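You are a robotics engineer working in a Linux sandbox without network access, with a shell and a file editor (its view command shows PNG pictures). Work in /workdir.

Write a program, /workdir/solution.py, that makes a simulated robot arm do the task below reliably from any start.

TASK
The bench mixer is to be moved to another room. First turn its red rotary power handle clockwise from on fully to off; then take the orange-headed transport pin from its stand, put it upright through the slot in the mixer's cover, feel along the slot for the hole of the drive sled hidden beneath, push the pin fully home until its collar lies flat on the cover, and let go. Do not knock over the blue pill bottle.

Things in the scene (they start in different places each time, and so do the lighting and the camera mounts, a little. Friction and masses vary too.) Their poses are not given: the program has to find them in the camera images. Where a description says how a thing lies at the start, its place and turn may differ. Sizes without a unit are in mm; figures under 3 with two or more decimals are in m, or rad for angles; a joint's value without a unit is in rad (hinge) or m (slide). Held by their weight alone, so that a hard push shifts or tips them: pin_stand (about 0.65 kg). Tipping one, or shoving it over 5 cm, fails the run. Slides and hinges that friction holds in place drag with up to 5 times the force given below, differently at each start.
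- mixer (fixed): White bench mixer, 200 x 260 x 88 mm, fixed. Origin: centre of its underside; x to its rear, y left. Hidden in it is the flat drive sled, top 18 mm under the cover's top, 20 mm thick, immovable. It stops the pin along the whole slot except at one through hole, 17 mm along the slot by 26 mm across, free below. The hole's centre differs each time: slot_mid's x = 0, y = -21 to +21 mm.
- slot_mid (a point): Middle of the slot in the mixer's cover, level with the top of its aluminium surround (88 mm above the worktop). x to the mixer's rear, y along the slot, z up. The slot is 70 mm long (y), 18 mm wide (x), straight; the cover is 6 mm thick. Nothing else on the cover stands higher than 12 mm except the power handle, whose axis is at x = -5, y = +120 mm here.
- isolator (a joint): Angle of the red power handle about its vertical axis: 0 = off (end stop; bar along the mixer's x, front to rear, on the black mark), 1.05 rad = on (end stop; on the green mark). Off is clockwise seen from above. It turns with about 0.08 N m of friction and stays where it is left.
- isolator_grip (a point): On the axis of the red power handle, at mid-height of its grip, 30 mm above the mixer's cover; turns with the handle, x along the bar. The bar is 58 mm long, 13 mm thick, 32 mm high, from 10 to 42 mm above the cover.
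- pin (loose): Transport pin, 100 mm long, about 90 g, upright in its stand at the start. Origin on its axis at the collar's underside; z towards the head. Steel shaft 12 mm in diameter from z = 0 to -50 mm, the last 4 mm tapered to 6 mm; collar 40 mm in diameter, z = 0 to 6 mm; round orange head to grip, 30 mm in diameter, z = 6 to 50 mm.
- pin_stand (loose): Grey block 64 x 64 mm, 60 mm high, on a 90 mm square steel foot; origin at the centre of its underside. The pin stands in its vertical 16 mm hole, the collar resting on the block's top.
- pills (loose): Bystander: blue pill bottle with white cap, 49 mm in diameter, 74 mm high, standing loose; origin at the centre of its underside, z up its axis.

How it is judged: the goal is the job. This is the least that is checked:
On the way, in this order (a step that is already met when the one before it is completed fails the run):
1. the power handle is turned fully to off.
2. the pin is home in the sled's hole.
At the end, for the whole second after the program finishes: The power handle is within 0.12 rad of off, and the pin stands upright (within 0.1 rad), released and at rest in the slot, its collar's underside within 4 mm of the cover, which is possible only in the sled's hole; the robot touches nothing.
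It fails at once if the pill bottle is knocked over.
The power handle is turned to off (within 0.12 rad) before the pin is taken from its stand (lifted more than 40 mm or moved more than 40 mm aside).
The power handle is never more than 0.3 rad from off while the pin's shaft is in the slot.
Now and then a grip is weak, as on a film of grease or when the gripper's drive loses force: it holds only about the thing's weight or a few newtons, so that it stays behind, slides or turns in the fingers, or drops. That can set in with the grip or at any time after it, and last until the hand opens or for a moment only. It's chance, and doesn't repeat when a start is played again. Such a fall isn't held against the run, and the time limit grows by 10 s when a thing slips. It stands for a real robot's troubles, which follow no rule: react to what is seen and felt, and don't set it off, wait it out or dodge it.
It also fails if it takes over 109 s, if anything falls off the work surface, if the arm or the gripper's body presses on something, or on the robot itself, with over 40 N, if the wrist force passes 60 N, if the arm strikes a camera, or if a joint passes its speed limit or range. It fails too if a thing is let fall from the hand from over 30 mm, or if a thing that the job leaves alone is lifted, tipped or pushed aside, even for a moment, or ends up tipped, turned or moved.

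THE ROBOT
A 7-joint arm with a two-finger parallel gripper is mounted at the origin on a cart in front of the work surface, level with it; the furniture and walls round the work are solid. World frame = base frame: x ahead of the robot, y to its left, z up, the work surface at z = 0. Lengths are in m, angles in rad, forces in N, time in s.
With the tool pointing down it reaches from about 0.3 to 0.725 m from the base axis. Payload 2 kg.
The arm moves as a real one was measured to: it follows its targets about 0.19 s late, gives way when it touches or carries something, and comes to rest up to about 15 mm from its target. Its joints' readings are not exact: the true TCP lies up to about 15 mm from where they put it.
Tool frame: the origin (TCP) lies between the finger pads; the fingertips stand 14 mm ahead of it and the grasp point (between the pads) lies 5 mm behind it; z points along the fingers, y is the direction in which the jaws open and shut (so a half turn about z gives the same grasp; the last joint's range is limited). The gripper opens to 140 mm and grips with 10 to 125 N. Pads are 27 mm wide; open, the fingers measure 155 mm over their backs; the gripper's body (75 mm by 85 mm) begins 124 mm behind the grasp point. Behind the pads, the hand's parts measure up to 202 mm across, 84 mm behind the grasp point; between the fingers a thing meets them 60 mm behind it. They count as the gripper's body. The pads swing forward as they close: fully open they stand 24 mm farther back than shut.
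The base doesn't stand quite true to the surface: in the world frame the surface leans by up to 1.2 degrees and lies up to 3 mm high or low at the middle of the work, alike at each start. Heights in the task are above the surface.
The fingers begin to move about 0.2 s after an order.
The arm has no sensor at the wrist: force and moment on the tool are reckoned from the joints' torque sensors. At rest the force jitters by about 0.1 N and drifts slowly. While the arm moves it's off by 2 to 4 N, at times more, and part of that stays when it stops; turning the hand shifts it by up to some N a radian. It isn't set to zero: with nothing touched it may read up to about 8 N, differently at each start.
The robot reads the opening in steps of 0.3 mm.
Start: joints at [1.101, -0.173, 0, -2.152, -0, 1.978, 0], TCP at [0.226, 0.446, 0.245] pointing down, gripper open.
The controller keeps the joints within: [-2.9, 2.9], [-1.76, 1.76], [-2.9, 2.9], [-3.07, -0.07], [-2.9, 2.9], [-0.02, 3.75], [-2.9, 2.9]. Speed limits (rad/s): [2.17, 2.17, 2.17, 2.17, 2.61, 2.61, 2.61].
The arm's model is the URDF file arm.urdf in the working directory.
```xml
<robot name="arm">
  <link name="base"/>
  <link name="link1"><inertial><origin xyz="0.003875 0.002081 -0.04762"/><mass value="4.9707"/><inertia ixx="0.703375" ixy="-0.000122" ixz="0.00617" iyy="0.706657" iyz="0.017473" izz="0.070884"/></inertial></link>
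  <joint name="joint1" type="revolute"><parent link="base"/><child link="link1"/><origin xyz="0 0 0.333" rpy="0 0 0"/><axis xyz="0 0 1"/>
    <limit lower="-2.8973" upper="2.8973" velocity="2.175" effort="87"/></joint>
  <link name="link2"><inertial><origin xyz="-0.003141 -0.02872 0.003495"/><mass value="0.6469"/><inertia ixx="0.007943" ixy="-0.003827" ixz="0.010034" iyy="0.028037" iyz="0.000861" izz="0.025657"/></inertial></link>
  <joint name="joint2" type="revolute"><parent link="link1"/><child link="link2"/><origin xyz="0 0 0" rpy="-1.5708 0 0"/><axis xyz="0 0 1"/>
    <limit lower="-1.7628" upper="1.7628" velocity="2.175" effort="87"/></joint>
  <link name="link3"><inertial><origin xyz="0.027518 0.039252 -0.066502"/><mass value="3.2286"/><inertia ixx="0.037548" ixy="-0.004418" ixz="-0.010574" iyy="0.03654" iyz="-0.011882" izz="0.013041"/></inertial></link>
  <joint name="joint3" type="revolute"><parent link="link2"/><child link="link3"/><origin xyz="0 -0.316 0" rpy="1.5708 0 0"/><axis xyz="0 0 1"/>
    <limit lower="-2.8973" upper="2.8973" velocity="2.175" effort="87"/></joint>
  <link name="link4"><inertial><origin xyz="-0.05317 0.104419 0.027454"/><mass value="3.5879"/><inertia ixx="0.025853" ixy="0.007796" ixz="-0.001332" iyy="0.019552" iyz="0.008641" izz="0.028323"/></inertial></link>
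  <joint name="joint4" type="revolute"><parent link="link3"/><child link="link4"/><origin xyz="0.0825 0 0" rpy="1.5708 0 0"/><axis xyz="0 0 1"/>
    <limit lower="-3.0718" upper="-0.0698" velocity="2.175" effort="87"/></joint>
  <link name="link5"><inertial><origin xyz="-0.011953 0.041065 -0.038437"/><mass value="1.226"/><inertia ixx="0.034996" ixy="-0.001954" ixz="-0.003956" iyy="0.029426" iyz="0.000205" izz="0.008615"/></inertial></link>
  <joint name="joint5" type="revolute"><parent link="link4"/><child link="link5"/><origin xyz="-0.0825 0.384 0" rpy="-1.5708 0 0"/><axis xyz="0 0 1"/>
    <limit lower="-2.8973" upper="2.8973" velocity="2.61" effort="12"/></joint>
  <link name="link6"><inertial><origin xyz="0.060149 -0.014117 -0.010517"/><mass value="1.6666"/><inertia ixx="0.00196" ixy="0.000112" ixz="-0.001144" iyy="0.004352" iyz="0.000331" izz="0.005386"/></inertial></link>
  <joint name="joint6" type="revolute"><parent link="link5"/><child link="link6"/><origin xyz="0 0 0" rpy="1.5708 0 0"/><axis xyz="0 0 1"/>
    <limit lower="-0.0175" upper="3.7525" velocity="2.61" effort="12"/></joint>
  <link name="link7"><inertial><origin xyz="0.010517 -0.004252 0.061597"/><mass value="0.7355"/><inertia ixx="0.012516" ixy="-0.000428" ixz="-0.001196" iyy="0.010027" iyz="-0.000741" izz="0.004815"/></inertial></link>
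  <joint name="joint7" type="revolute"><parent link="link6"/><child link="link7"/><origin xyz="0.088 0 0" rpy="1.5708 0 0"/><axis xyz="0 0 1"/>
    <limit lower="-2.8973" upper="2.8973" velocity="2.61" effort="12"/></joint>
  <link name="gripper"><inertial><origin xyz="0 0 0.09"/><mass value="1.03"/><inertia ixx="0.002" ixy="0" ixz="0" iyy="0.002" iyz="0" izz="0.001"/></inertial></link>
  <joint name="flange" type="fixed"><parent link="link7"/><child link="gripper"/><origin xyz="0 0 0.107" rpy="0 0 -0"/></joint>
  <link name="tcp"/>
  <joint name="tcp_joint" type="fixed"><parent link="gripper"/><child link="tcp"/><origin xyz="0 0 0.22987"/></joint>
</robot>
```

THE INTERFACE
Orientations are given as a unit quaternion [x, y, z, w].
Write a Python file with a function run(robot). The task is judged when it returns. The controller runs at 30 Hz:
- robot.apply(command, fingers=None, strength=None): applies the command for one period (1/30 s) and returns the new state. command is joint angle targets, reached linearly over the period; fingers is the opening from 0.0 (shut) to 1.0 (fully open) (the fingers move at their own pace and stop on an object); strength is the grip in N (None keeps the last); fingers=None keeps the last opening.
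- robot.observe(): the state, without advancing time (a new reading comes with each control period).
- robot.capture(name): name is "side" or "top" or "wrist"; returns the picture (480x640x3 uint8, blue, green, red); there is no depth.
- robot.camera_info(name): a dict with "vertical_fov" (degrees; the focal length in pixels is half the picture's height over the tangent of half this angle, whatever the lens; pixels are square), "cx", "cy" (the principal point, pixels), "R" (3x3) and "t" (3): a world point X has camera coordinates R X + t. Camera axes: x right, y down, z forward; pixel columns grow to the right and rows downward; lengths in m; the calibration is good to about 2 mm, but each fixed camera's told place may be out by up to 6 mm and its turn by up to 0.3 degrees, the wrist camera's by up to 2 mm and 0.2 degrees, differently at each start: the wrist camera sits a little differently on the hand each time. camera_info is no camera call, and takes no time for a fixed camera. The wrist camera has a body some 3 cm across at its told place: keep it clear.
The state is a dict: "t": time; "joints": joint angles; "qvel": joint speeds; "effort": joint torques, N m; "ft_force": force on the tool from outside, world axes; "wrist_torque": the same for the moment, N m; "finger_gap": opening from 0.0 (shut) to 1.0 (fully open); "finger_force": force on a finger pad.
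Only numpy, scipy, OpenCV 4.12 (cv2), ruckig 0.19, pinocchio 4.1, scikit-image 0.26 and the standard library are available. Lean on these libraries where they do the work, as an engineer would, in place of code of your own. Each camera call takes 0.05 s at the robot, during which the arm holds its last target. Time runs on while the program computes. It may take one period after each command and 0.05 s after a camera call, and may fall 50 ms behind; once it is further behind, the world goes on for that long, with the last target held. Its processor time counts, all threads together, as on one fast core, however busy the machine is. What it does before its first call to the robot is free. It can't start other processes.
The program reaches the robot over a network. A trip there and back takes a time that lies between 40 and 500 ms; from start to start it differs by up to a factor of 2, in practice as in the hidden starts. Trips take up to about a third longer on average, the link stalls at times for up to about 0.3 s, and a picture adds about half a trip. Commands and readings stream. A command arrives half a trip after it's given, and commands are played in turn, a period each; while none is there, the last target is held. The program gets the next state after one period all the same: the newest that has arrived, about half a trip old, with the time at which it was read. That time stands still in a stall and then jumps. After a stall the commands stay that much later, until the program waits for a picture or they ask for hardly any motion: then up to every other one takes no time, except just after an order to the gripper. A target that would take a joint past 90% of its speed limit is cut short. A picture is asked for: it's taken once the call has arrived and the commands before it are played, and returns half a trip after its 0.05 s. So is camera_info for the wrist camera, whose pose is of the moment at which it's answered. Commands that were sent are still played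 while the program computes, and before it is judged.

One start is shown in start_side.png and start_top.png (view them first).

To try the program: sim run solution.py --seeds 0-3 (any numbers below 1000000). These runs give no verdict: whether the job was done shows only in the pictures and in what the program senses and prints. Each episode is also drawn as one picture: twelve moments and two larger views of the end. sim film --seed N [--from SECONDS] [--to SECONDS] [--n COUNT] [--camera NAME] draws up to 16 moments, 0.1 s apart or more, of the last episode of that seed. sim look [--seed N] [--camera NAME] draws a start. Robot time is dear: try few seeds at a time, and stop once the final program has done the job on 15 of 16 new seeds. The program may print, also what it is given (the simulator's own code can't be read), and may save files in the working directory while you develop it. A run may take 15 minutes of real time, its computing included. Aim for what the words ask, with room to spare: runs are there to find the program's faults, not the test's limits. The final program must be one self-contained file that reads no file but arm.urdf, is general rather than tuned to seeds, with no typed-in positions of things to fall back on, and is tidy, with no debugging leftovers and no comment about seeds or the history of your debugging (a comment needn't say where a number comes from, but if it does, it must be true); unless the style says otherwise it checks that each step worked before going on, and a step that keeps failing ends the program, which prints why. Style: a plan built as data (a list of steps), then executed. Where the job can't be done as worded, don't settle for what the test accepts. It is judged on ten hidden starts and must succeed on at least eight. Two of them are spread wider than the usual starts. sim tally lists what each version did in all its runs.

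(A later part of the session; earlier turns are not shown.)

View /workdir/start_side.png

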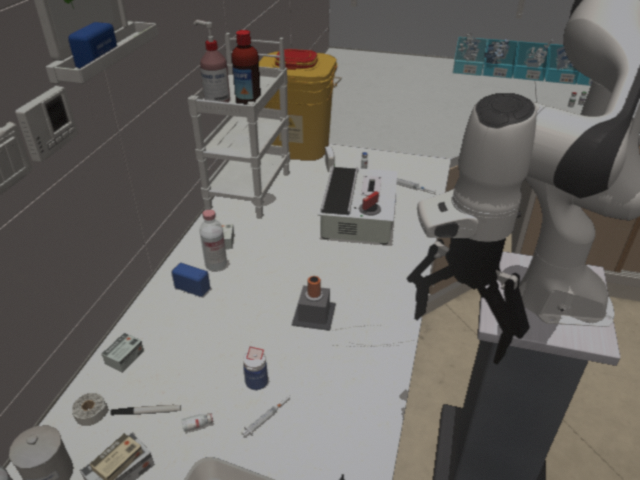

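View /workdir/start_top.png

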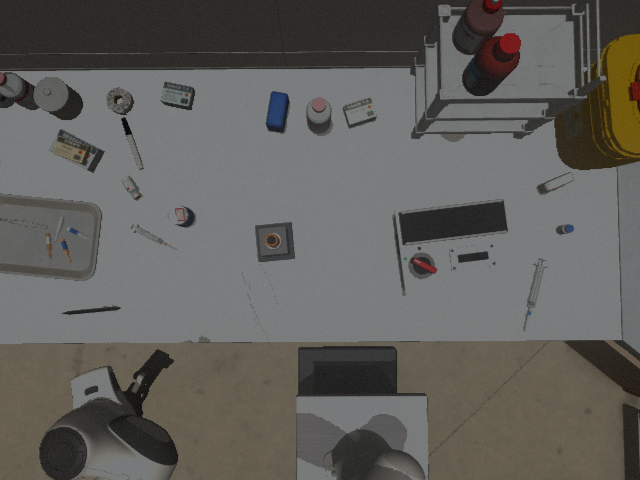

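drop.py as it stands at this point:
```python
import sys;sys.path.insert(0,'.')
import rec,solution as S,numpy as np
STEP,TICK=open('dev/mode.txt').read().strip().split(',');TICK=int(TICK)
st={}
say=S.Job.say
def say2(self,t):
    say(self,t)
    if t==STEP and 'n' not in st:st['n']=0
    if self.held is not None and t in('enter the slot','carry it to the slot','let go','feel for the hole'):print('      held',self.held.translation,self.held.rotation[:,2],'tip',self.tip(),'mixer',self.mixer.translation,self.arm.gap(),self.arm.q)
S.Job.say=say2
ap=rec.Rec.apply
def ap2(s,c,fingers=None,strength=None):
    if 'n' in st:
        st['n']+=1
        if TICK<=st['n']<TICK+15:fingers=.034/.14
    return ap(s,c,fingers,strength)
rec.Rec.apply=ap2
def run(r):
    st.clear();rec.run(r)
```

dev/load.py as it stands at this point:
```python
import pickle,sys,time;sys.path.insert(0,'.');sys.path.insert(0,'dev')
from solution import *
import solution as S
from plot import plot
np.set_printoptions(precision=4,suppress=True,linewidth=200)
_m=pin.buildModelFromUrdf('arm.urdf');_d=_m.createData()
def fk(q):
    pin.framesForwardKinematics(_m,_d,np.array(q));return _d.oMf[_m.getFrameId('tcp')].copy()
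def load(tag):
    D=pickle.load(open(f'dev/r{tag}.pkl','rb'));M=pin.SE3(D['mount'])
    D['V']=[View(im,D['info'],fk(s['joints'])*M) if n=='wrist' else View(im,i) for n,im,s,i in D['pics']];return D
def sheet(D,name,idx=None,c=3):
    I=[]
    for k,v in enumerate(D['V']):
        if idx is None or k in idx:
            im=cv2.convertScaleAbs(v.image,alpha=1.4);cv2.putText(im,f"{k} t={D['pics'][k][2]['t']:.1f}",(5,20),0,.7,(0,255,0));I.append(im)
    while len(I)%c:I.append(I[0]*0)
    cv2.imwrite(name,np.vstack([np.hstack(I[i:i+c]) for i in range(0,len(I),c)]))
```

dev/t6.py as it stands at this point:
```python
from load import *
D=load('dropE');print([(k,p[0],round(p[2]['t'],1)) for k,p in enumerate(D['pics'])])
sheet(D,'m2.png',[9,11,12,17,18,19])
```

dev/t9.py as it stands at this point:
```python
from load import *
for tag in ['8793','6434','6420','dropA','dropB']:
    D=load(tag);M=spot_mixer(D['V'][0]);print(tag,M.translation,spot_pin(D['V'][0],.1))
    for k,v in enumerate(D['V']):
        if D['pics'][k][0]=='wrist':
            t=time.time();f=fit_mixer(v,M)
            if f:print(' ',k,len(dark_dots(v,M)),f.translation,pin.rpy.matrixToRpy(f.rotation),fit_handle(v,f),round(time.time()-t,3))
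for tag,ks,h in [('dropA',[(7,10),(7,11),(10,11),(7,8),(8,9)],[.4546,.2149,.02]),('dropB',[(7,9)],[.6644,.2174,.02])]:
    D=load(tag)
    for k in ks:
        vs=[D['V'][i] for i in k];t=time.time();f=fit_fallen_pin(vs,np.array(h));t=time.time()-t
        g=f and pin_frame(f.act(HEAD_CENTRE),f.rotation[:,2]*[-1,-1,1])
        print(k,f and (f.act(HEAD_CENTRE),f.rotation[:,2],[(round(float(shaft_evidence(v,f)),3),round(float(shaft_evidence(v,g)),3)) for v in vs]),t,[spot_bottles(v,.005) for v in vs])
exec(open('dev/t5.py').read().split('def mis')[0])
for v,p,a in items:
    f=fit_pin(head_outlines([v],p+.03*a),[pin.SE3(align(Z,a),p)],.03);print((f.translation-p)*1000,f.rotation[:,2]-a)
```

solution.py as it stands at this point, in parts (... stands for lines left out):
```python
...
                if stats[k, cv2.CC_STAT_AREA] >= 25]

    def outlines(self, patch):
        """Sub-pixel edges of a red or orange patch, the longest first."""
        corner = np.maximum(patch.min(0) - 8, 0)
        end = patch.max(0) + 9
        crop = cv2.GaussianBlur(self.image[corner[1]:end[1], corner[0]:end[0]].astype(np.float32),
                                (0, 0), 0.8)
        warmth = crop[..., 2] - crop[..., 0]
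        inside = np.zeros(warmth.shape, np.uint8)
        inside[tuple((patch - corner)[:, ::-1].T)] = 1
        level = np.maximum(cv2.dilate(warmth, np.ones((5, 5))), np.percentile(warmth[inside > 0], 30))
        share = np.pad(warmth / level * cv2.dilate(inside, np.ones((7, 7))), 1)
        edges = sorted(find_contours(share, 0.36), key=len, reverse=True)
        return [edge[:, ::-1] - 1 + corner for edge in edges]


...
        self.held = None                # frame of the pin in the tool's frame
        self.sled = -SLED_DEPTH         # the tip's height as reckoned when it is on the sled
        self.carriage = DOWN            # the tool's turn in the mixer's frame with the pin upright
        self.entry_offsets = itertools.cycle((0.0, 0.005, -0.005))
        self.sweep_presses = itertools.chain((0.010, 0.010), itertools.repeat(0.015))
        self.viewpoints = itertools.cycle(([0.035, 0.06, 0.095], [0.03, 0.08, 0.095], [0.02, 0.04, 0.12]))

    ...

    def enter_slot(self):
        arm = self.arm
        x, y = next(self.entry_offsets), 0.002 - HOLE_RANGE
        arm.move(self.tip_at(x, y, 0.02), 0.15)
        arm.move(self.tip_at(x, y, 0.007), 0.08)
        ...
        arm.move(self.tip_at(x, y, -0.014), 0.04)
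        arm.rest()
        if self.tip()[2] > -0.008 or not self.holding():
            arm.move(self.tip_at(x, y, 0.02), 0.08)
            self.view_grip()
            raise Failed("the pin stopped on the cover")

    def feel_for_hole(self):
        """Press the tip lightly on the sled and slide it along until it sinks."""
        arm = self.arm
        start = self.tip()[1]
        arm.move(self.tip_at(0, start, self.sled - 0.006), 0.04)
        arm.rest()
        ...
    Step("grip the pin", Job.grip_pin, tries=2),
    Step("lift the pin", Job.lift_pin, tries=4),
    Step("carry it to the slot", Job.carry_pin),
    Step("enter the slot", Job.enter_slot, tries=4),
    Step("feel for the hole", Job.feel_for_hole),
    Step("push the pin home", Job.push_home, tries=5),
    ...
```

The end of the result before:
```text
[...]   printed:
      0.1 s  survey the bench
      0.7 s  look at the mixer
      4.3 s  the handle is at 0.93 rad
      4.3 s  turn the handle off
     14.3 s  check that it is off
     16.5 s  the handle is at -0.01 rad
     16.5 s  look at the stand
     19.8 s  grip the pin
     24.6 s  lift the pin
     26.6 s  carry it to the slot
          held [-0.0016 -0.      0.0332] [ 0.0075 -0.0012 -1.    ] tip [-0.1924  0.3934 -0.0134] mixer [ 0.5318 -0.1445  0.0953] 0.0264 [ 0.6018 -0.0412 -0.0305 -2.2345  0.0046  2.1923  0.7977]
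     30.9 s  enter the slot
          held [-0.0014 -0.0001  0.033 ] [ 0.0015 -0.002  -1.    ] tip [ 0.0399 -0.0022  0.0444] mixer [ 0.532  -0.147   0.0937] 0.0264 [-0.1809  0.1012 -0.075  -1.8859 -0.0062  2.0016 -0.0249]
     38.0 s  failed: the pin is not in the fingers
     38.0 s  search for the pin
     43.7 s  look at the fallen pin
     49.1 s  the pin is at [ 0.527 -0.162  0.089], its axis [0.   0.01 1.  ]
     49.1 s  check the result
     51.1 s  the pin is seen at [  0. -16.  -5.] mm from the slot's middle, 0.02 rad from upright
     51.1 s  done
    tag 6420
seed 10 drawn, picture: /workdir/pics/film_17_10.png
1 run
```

```bash
cd /workdir; echo "enter the slot,22" > dev/mode.txt; sim run drop.py --seeds 9; cp dev/r6449.pkl dev/rdropG.pkl; echo "carry it to the slot,72" > dev/mode.txt; sim run drop.py --seeds 11
```

```text
seed 9: ran (59.09 s, 0.12 s of it while the program computed)
  peaks (forces smoothed over 0.04 s; joint_speed as a share of its limit): {'wrist_N': 13.08, 'joint_speed': 0.44}
  printed:
      0.1 s  survey the bench
      0.6 s  look at the mixer
      4.0 s  the handle is at 0.95 rad
      4.0 s  turn the handle off
     13.3 s  check that it is off
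     15.4 s  the handle is at -0.02 rad
     15.4 s  look at the stand
     18.9 s  grip the pin
     23.2 s  lift the pin
     25.0 s  carry it to the slot
          held [-0.0023 -0.0024  0.0321] [ 0.0161  0.002  -0.9999] tip [-0.0142  0.5579 -0.008 ] mixer [ 0.5462 -0.1595  0.0965] 0.0264 [ 0.7397  0.166  -0.0276 -1.9698 -0.0003  2.1428  0.5604]
     29.6 s  enter the slot
          held [-0.0025 -0.0025  0.0312] [ 0.0143  0.0026 -0.9999] tip [ 0.0387 -0.0034  0.0443] mixer [ 0.5462 -0.1612  0.0953] 0.0264 [-0.1767  0.1369 -0.0749 -1.8423 -0.0041  2.0049 -0.4017]
     35.9 s  failed: the pin stopped on the cover
     35.9 s  enter the slot
          held [-0.0004 -0.0027  0.0566] [ 0.0912  0.0067 -0.9958] tip [-0.     -0.0173 -0.0083] mixer [ 0.5462 -0.1612  0.0953] 0.02343 [-0.2343  0.0759 -0.0775 -1.9916 -0.0073  2.0923 -0.4559]
     41.9 s  failed: the pin stopped on the cover
     41.9 s  enter the slot
          held [-0.0002 -0.0028  0.0572] [ 0.0928  0.0084 -0.9956] tip [ 0.008  -0.018   0.0189] mixer [ 0.5462 -0.1612  0.0953] 0.02343 [-0.2478 -0.0136 -0.0781 -2.0561  0.0221  2.138  -0.4857]
     46.1 s  feel for the hole
          held [-0.0002 -0.0028  0.0572] [ 0.0928  0.0084 -0.9956] tip [-0.0045 -0.0173 -0.014 ] mixer [ 0.5462 -0.1612  0.0953] 0.02343 [-0.2564 -0.0105 -0.0786 -2.1424  0.024   2.2294 -0.4974]
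     51.5 s  push the pin home
     54.2 s  the tip is 50 mm down, at y = 17 mm
     54.2 s  let go
          held [-0.0012 -0.003   0.0578] [ 0.1186  0.0136 -0.9929] tip [-0.0016  0.0168 -0.0503] mixer [ 0.5462 -0.1612  0.0953] 0.02343 [-0.1969  0.0203 -0.0756 -2.2403  0.0215  2.359  -0.4355]
     56.0 s  check the result
     57.6 s  the pin is seen at [ 2. 15. -2.] mm from the slot's middle, 0.01 rad from upright
     57.6 s  done
    tag 6449
seed 9 drawn, picture: /workdir/pics/film_18_9.png
1 run
seed 11: ran (86.53 s, 0.27 s of it while the program computed)
  peaks (forces smoothed over 0.04 s; joint_speed as a share of its limit): {'wrist_N': 9.12, 'joint_speed': 0.47}
  printed:
      0.1 s  survey the bench
      0.7 s  look at the mixer
      4.3 s  the handle is at 1.05 rad
      4.3 s  turn the handle off
     13.9 s  check that it is off
     16.0 s  the handle is at -0.02 rad
     16.0 s  look at the stand
     19.3 s  grip the pin
     23.7 s  lift the pin
     25.5 s  carry it to the slot
          held [-0.0028 -0.002   0.0301] [-0.0009 -0.0033 -1.    ] tip [-0.0895  0.4577 -0.014 ] mixer [ 0.5029 -0.2244  0.0957] 0.02673 [ 0.4464  0.2005 -0.0474 -1.9303  0.011   2.1315  0.6955]
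     29.9 s  failed: the pin is not in the fingers
     29.9 s  search for the pin
     35.1 s  look at the fallen pin
     41.0 s  the pin is at [ 0.438 -0.444  0.024], its axis [ 0.26  0.96 -0.11]
     41.0 s  grip the pin
     49.9 s  the grip feels weak: gripping again
     51.7 s  lift the pin
     53.2 s  carry it to the slot
          held [ 0.0222 -0.0022  0.0153] [-0.8993  0.001  -0.4374] tip [ 0.0111 -0.2733 -0.0324] mixer [ 0.5029 -0.2244  0.0957] 0.025079999999999998 [-0.5305  0.2997 -0.0039 -2.1689 -0.9279  2.4173  2.0261]
     58.3 s  enter the slot
          held [ 0.0172 -0.002   0.0063] [-0.8736  0.0043 -0.4866] tip [-0.0033 -0.0434  0.0489] mixer [ 0.5029 -0.2244  0.0957] 0.025079999999999998 [-0.9683  0.5781 -0.0019 -1.5339  0.8116  1.3261  0.7582]
     64.5 s  failed: the pin stopped on the cover
     64.5 s  enter the slot
          held [ 0.0173 -0.0019  0.0066] [-0.8724  0.0064 -0.4887] tip [ 0.0024 -0.0193  0.02  ] mixer [ 0.5029 -0.2244  0.0957] 0.025079999999999998 [-0.9119  0.531  -0.0016 -1.6591  0.7989  1.4542  0.7305]
     68.9 s  failed: the pin stopped on the cover
     68.9 s  enter the slot
          held [ 0.0176 -0.0018  0.007 ] [-0.8742  0.0046 -0.4856] tip [ 0.0074 -0.0197  0.0191] mixer [ 0.5029 -0.2244  0.0957] 0.025079999999999998 [-0.9074  0.5423 -0.0014 -1.6392  0.8002  1.4522  0.741 ]
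     73.2 s  feel for the hole
          held [ 0.0176 -0.0018  0.007 ] [-0.8742  0.0046 -0.4856] tip [-0.0062 -0.0183 -0.0148] mixer [ 0.5029 -0.2244  0.0957] 0.025079999999999998 [-0.9129  0.5709 -0.0018 -1.6811  0.7946  1.4959  0.6855]
     77.2 s  push the pin home
     80.0 s  the tip is 61 mm down, at y = 7 mm
     80.0 s  let go
          held [ 0.0221 -0.0022  0.0148] [-0.8973  0.0015 -0.4415] tip [-0.0062  0.007  -0.0609] mixer [ 0.5029 -0.2244  0.0957] 0.025079999999999998 [-0.8723  0.6275 -0.0004 -1.7186  0.8205  1.5838  0.6395]
     81.8 s  check the result
     85.0 s  the pin is seen at [ 3. 16. -5.] mm from the slot's middle, 0.00 rad from upright
     85.0 s  done
    tag 6443
seed 11 drawn, picture: /workdir/pics/film_19_11.png
1 run
```

```bash
cd /workdir; cp dev/r6443.pkl dev/rdropH.pkl; cat > dev/t6.py <<'E'
from load import *
D=load('dropH');print([(k,p[0],round(p[2]['t'],1)) for k,p in enumerate(D['pics'])])
for k in range(10,17):
    v=D['V'][k];P=sorted(v.patches(ORANGE),key=lambda p:np.linalg.norm(p.mean(0)-[320,270]));E=v.outlines(P[0]);v.image=v.image.copy()
    for e in E:cv2.polylines(v.image,[np.round(e).astype(np.int32)],True,(0,255,0),1)
sheet(D,'m2.png',[10,11,12,13,15,16])
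E
python3 dev/t6.py
```

View /workdir/m2.png

```text
[(0, 'top', 0.7), (1, 'wrist', 4.3), (2, 'wrist', 16.0), (3, 'wrist', 19.3), (4, 'wrist', 25.5), (5, 'wrist', 29.9), (6, 'top', 31.6), (7, 'top', 35.1), (8, 'wrist', 39.1), (9, 'wrist', 41.0), (10, 'wrist', 45.7), (11, 'wrist', 53.2), (12, 'wrist', 58.3), (13, 'wrist', 64.5), (14, 'wrist', 68.9), (15, 'wrist', 80.0), (16, 'wrist', 85.0)]
```

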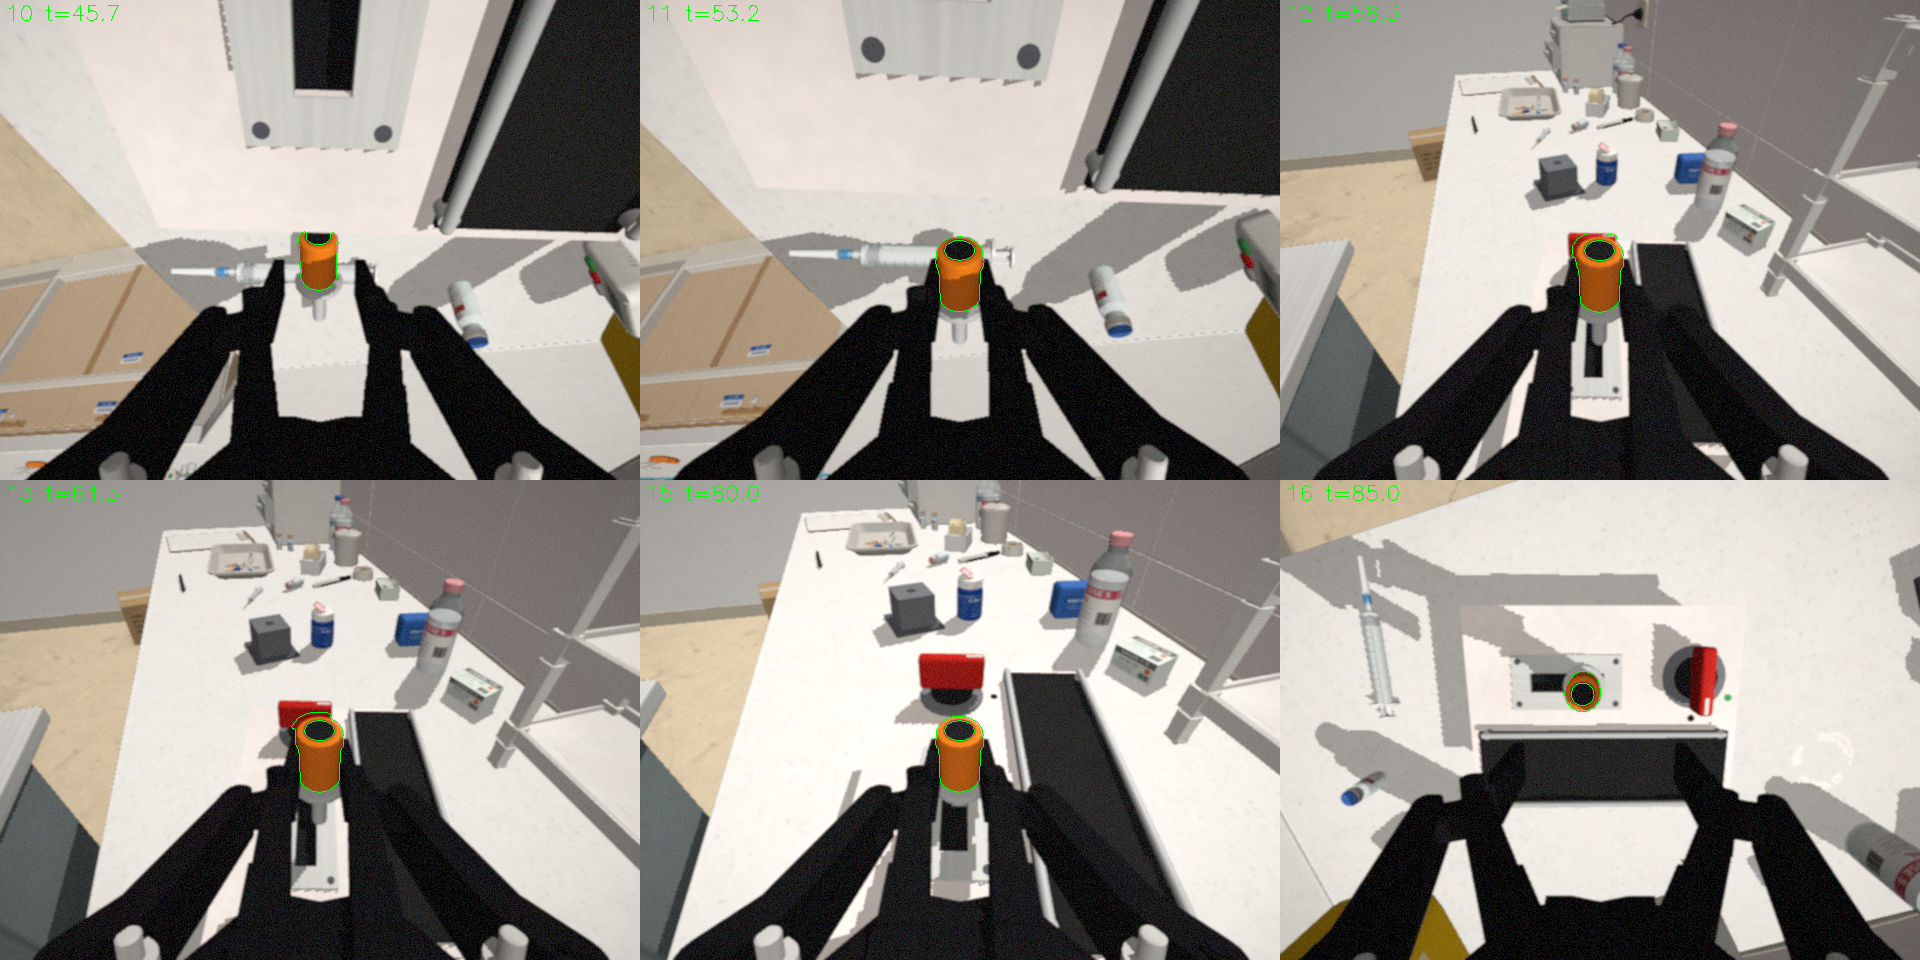

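```bash
cd /workdir; python3 - <<'E'
s=open('solution.py').read()
def rep(a,b):
    global s
    assert s.count(a)==1,a
    s=s.replace(a,b)
rep('''        inside = np.zeros(warmth.shape, np.uint8)
        inside[tuple((patch - corner)[:, ::-1].T)] = 1
''','''        inside = np.zeros(warmth.shape, np.uint8)
        inside[tuple((patch - corner)[:, ::-1].T)] = 1
        hue, saturation = cv2.split(cv2.cvtColor(crop, cv2.COLOR_BGR2HSV))[:2]
        hue = (hue + 180) % 360
        warmth[(saturation > 0.55) & (np.abs(hue - np.median(hue[inside > 0])) > 14) & (inside == 0)] = 0
''')
rep('''"""Sub-pixel edges of a red or orange patch, the longest first."""''','''"""Sub-pixel edges of a red or orange patch, the longest first; other hues are left out."""''')
rep("x, y = next(self.entry_offsets), 0.002 - HOLE_RANGE","x, y = self.entry_offset, 0.002 - HOLE_RANGE")
rep('''            arm.move(self.tip_at(x, y, 0.02), 0.08)
            self.view_grip()
            raise Failed("the pin stopped on the cover")
''','''            arm.move(self.tip_at(x, y, 0.02), 0.08)
            before = self.held.act(TIP)
            self.view_grip()
            if np.linalg.norm(self.held.act(TIP) - before) > 0.004:
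                raise Failed("the pin moved in the fingers")
            self.entry_offset = next(self.other_offsets)
            raise Failed("the pin stopped on the cover")
''')
rep("        self.entry_offsets = itertools.cycle((0.0, 0.005, -0.005))\n","        self.entry_offset = 0.0         # across the slot\n        self.other_offsets = itertools.cycle((0.006, -0.006, 0.0))\n")
rep('Job.enter_slot, tries=4','Job.enter_slot, tries=5')
open('solution.py','w').write(s)
E
python3 dev/t9.py | tail -17; cat > dev/t11.py <<'E'
from load import *
D=load('dropH');H=pin.SE3(D['held'])
for k in range(11,16):
    T=fk(D['pics'][k][2]['joints']);f=T.inverse()*fit_pin(head_outlines([D['V'][k]],(T*H).act(HEAD_CENTRE)),[T*H],.05);print(f.translation,f.rotation[:,2])
E
python3 dev/t11.py; mkdir -p dev/tops; for s in $(seq 100 139); do p=$(sim look --seed $s --camera top | awk '{print $2}'); mv $p dev/tops/$s.png; done
cat > dev/t12.py <<'E'
from load import *
info=load('dropH')['pics'][0][3];out=[]
for s in range(100,140):
    v=View(cv2.imread(f'dev/tops/{s}.png'),info);m=spot_mixer(v);p=spot_pin(v,.1);print(s,m and (m.translation,round(pin.rpy.matrixToRpy(m.rotation)[2],2)),p,int(np.median(v.grey[100:300])))
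    im=v.image.copy()
    if m:cv2.polylines(im,[v.project(place(m,[[-.07,-.095,0],[-.07,.165,0],[.13,.165,0],[.13,-.095,0]])).astype(np.int32)],True,(0,255,0),2)
    if p is not None:cv2.circle(im,tuple(v.project(p).astype(int)),16,(0,255,0),2)
    out.append(cv2.resize(im[90:370,120:620],None,fx=.7,fy=.7,interpolation=cv2.INTER_AREA))
cv2.imwrite('m1.png',np.vstack([np.hstack(out[i:i+5]) for i in range(0,40,5)]))
E
python3 dev/t12.py
```

View /workdir/m1.png

```text
  9 19 [ 0.5317 -0.1462  0.0948] [-0.0149 -0.0066 -0.228 ] -0.009415128491232818 0.022
  10 13 [ 0.5312 -0.1478  0.0932] [-0.0127 -0.0031 -0.2293] 0.0073489560323606856 0.021
  11 14 [ 0.5317 -0.1461  0.0944] [-0.0136 -0.0036 -0.2288] -0.0046145329334728565 0.021
dropA [ 0.5859 -0.0229  0.088 ] [0.5015 0.2956 0.1   ]
  1 11 [ 0.6045 -0.0326  0.0945] [-0.0023 -0.0068 -0.2679] 1.0203882312163717 0.022
  7 11 [ 0.6035 -0.0288  0.0963] [ 0.0024 -0.0212 -0.2642] None 0.026
  9 12 [ 0.6038 -0.0297  0.0951] [-0.0067 -0.0138 -0.2684] None 0.025
  11 14 [ 0.6043 -0.0306  0.096 ] [-0.0016 -0.0119 -0.2652] 0.9992030710723119 0.022
dropB [ 0.5411 -0.0179  0.088 ] [0.5148 0.2752 0.1   ]
  1 11 [ 0.5524 -0.0243  0.0946] [-0.0067 -0.0022 -0.147 ] 0.9899481373259494 0.021
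  9 9 [ 0.5501 -0.0213  0.0929] [-0.0068 -0.0113 -0.1489] 0.9723916174460736 0.021
(7, 10) (array([0.4767, 0.211 , 0.0143]), array([-0.9929,  0.0469, -0.1098]), [(0.097, 0.005), (0.103, 0.004)]) 0.06127333641052246 [[array([0.7056, 0.3041, 0.005 ])], [array([0.7052, 0.3033, 0.005 ])]]
(7, 11) (array([0.4773, 0.2113, 0.0125]), array([-0.9929,  0.0464, -0.1098]), [(0.1, 0.005), (0.091, 0.002)]) 0.060916900634765625 [[array([0.7056, 0.3041, 0.005 ])], [array([0.7042, 0.2956, 0.005 ])]]
(10, 11) (array([0.4768, 0.211 , 0.0143]), array([-0.9929,  0.0449, -0.1098]), [(0.106, 0.004), (0.09, 0.002)]) 0.05686783790588379 [[array([0.7052, 0.3033, 0.005 ])], [array([0.7042, 0.2956, 0.005 ])]]
(7, 8) (array([0.4773, 0.2116, 0.0207]), array([-0.993 ,  0.0442, -0.1098]), [(0.099, 0.005), (0.101, 0.004)]) 0.06151771545410156 [[array([0.7056, 0.3041, 0.005 ])], [array([0.7016, 0.3064, 0.005 ])]]
(8, 9) (array([0.4763, 0.2114, 0.0235]), array([-0.9929,  0.0453, -0.1098]), [(0.1, 0.004), (0.106, 0.005)]) 0.05650734901428223 [[array([0.7016, 0.3064, 0.005 ])], [array([0.7025, 0.3024, 0.005 ]), array([0.8503, 0.1949, 0.005 ])]]
(7, 9) (array([0.6807, 0.2116, 0.0172]), array([ 0.8695,  0.4816, -0.1098]), [(0.11, 0.003), (0.073, 0.002)]) 0.057688236236572266 [[array([0.6537, 0.2484, 0.005 ])], [array([0.6511, 0.2396, 0.005 ])]]
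[ 0.0222 -0.0022  0.0153] [-0.8995  0.001  -0.4369]
[ 0.0191 -0.0024  0.0098] [-0.8823  0.0054 -0.4706]
[ 0.0201 -0.0024  0.0114] [-0.8871  0.0062 -0.4615]
[ 0.0212 -0.0022  0.0131] [-0.8939  0.0024 -0.4483]
[ 0.0221 -0.0022  0.0149] [-0.898   0.0014 -0.4401]
100 (array([ 0.5426, -0.1192,  0.088 ]), np.float64(-0.26)) [0.5862 0.3526 0.1   ] 128
101 (array([ 0.5863, -0.0401,  0.088 ]), np.float64(0.05)) [0.5979 0.3102 0.1   ] 130
102 (array([ 0.4552, -0.1319,  0.088 ]), np.float64(-0.08)) [0.5927 0.2685 0.1   ] 125
103 (array([ 0.566 , -0.2062,  0.088 ]), np.float64(0.21)) [0.4194 0.2745 0.1   ] 128
104 (array([ 0.63  , -0.1194,  0.088 ]), np.float64(-0.18)) [0.5054 0.2413 0.1   ] 128
105 (array([ 0.5797, -0.0406,  0.088 ]), np.float64(0.05)) [0.4669 0.1872 0.1   ] 129
106 (array([ 0.4714, -0.1334,  0.088 ]), np.float64(-0.03)) [0.4362 0.3639 0.1   ] 125
107 (array([ 0.559 , -0.2312,  0.088 ]), np.float64(0.16)) [0.3901 0.3284 0.1   ] 112
108 (array([ 0.5377, -0.158 ,  0.088 ]), np.float64(-0.1)) [0.5471 0.3238 0.1   ] 113
109 (array([ 0.4906, -0.1599,  0.088 ]), np.float64(-0.1)) [0.5637 0.2366 0.1   ] 121
110 (array([ 0.522 , -0.1145,  0.088 ]), np.float64(-0.03)) [0.4045 0.3232 0.1   ] 109
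111 (array([ 0.4426, -0.2725,  0.088 ]), np.float64(0.13)) [0.5379 0.3471 0.1   ] 126
112 (array([ 0.5512, -0.0747,  0.088 ]), np.float64(-0.26)) [0.3749 0.1826 0.1   ] 112
113 (array([ 0.5877, -0.2609,  0.088 ]), np.float64(0.05)) [0.489  0.3159 0.1   ] 120
114 (array([ 0.4561, -0.2919,  0.088 ]), np.float64(0.1)) [0.459  0.1971 0.1   ] 122
115 (array([ 0.5361, -0.1553,  0.088 ]), np.float64(0.21)) None 120
116 (array([0.5332, 0.0361, 0.088 ]), np.float64(0.26)) [0.5439 0.308  0.1   ] 127
117 (array([ 0.5478, -0.3025,  0.088 ]), np.float64(-0.1)) [0.5116 0.1822 0.1   ] 132
118 (array([ 0.6007, -0.1351,  0.088 ]), np.float64(-0.18)) [0.4972 0.2814 0.1   ] 111
119 (array([ 0.5826, -0.0487,  0.088 ]), np.float64(-0.18)) [0.4128 0.3778 0.1   ] 125
120 (array([ 0.5649, -0.1173,  0.088 ]), np.float64(0.1)) [0.628  0.3523 0.1   ] 131
121 (array([ 0.5943, -0.241 ,  0.088 ]), np.float64(0.05)) [0.4502 0.2973 0.1   ] 118
122 (array([ 0.5582, -0.1911,  0.088 ]), np.float64(-0.13)) [0.6121 0.2419 0.1   ] 113
123 (array([ 0.5075, -0.1261,  0.088 ]), np.float64(-0.18)) [0.4543 0.2216 0.1   ] 127
124 (array([ 0.5218, -0.088 ,  0.088 ]), np.float64(0.16)) [0.4077 0.2265 0.1   ] 127
125 (array([ 0.5173, -0.1572,  0.088 ]), np.float64(-0.18)) [0.4597 0.1302 0.1   ] 117
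126 (array([ 0.6108, -0.0296,  0.088 ]), np.float64(0.31)) [0.4416 0.2671 0.1   ] 119
127 (array([ 0.4804, -0.1845,  0.088 ]), np.float64(0.24)) [0.5756 0.2918 0.1   ] 109
128 (array([ 0.5233, -0.159 ,  0.088 ]), np.float64(-0.03)) [0.448  0.1836 0.1   ] 132
129 (array([ 0.5303, -0.255 ,  0.088 ]), np.float64(0.21)) [0.5802 0.1696 0.1   ] 109
130 (array([ 0.468 , -0.1556,  0.088 ]), np.float64(-0.03)) [0.4915 0.1808 0.1   ] 120
131 (array([ 0.5623, -0.108 ,  0.088 ]), np.float64(-0.21)) [0.5903 0.2853 0.1   ] 108
132 (array([ 0.5281, -0.0973,  0.088 ]), np.float64(0.21)) [0.6097 0.2643 0.1   ] 127
133 (array([ 0.5266, -0.0735,  0.088 ]), np.float64(0.08)) [0.4964 0.3573 0.1   ] 117
134 (array([ 0.5909, -0.1335,  0.088 ]), np.float64(0.18)) [0.3965 0.2363 0.1   ] 130
135 (array([ 0.5771, -0.2384,  0.088 ]), np.float64(0.29)) [0.5851 0.348  0.1   ] 119
136 (array([ 0.5386, -0.2047,  0.088 ]), np.float64(-0.1)) [0.4816 0.2722 0.1   ] 122
137 (array([ 0.5108, -0.1771,  0.088 ]), np.float64(0.1)) [0.3788 0.3515 0.1   ] 114
138 (array([ 0.5345, -0.1235,  0.088 ]), np.float64(0.26)) [0.5389 0.2541 0.1   ] 122
139 (array([ 0.5609, -0.1583,  0.088 ]), np.float64(-0.26)) [0.3958 0.4196 0.1   ] 124
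Traceback (most recent call last):
  File "/workdir/dev/t9.py", line 14, in <module>
    exec(open('dev/t5.py').read().split('def mis')[0])
    ~~~~^^^^^^^^^^^^^^^^^^^^^^^^^^^^^^^^^^^^^^^^^^^^^^
  File "<string>", line 6, in <module>
  File "/workdir/solution.py", line 175, in outlines
    corner = np.maximum(patch.min(0) - 8, 0)
                        ^^^^^^^^^
AttributeError: 'NoneType' object has no attribute 'min'
```

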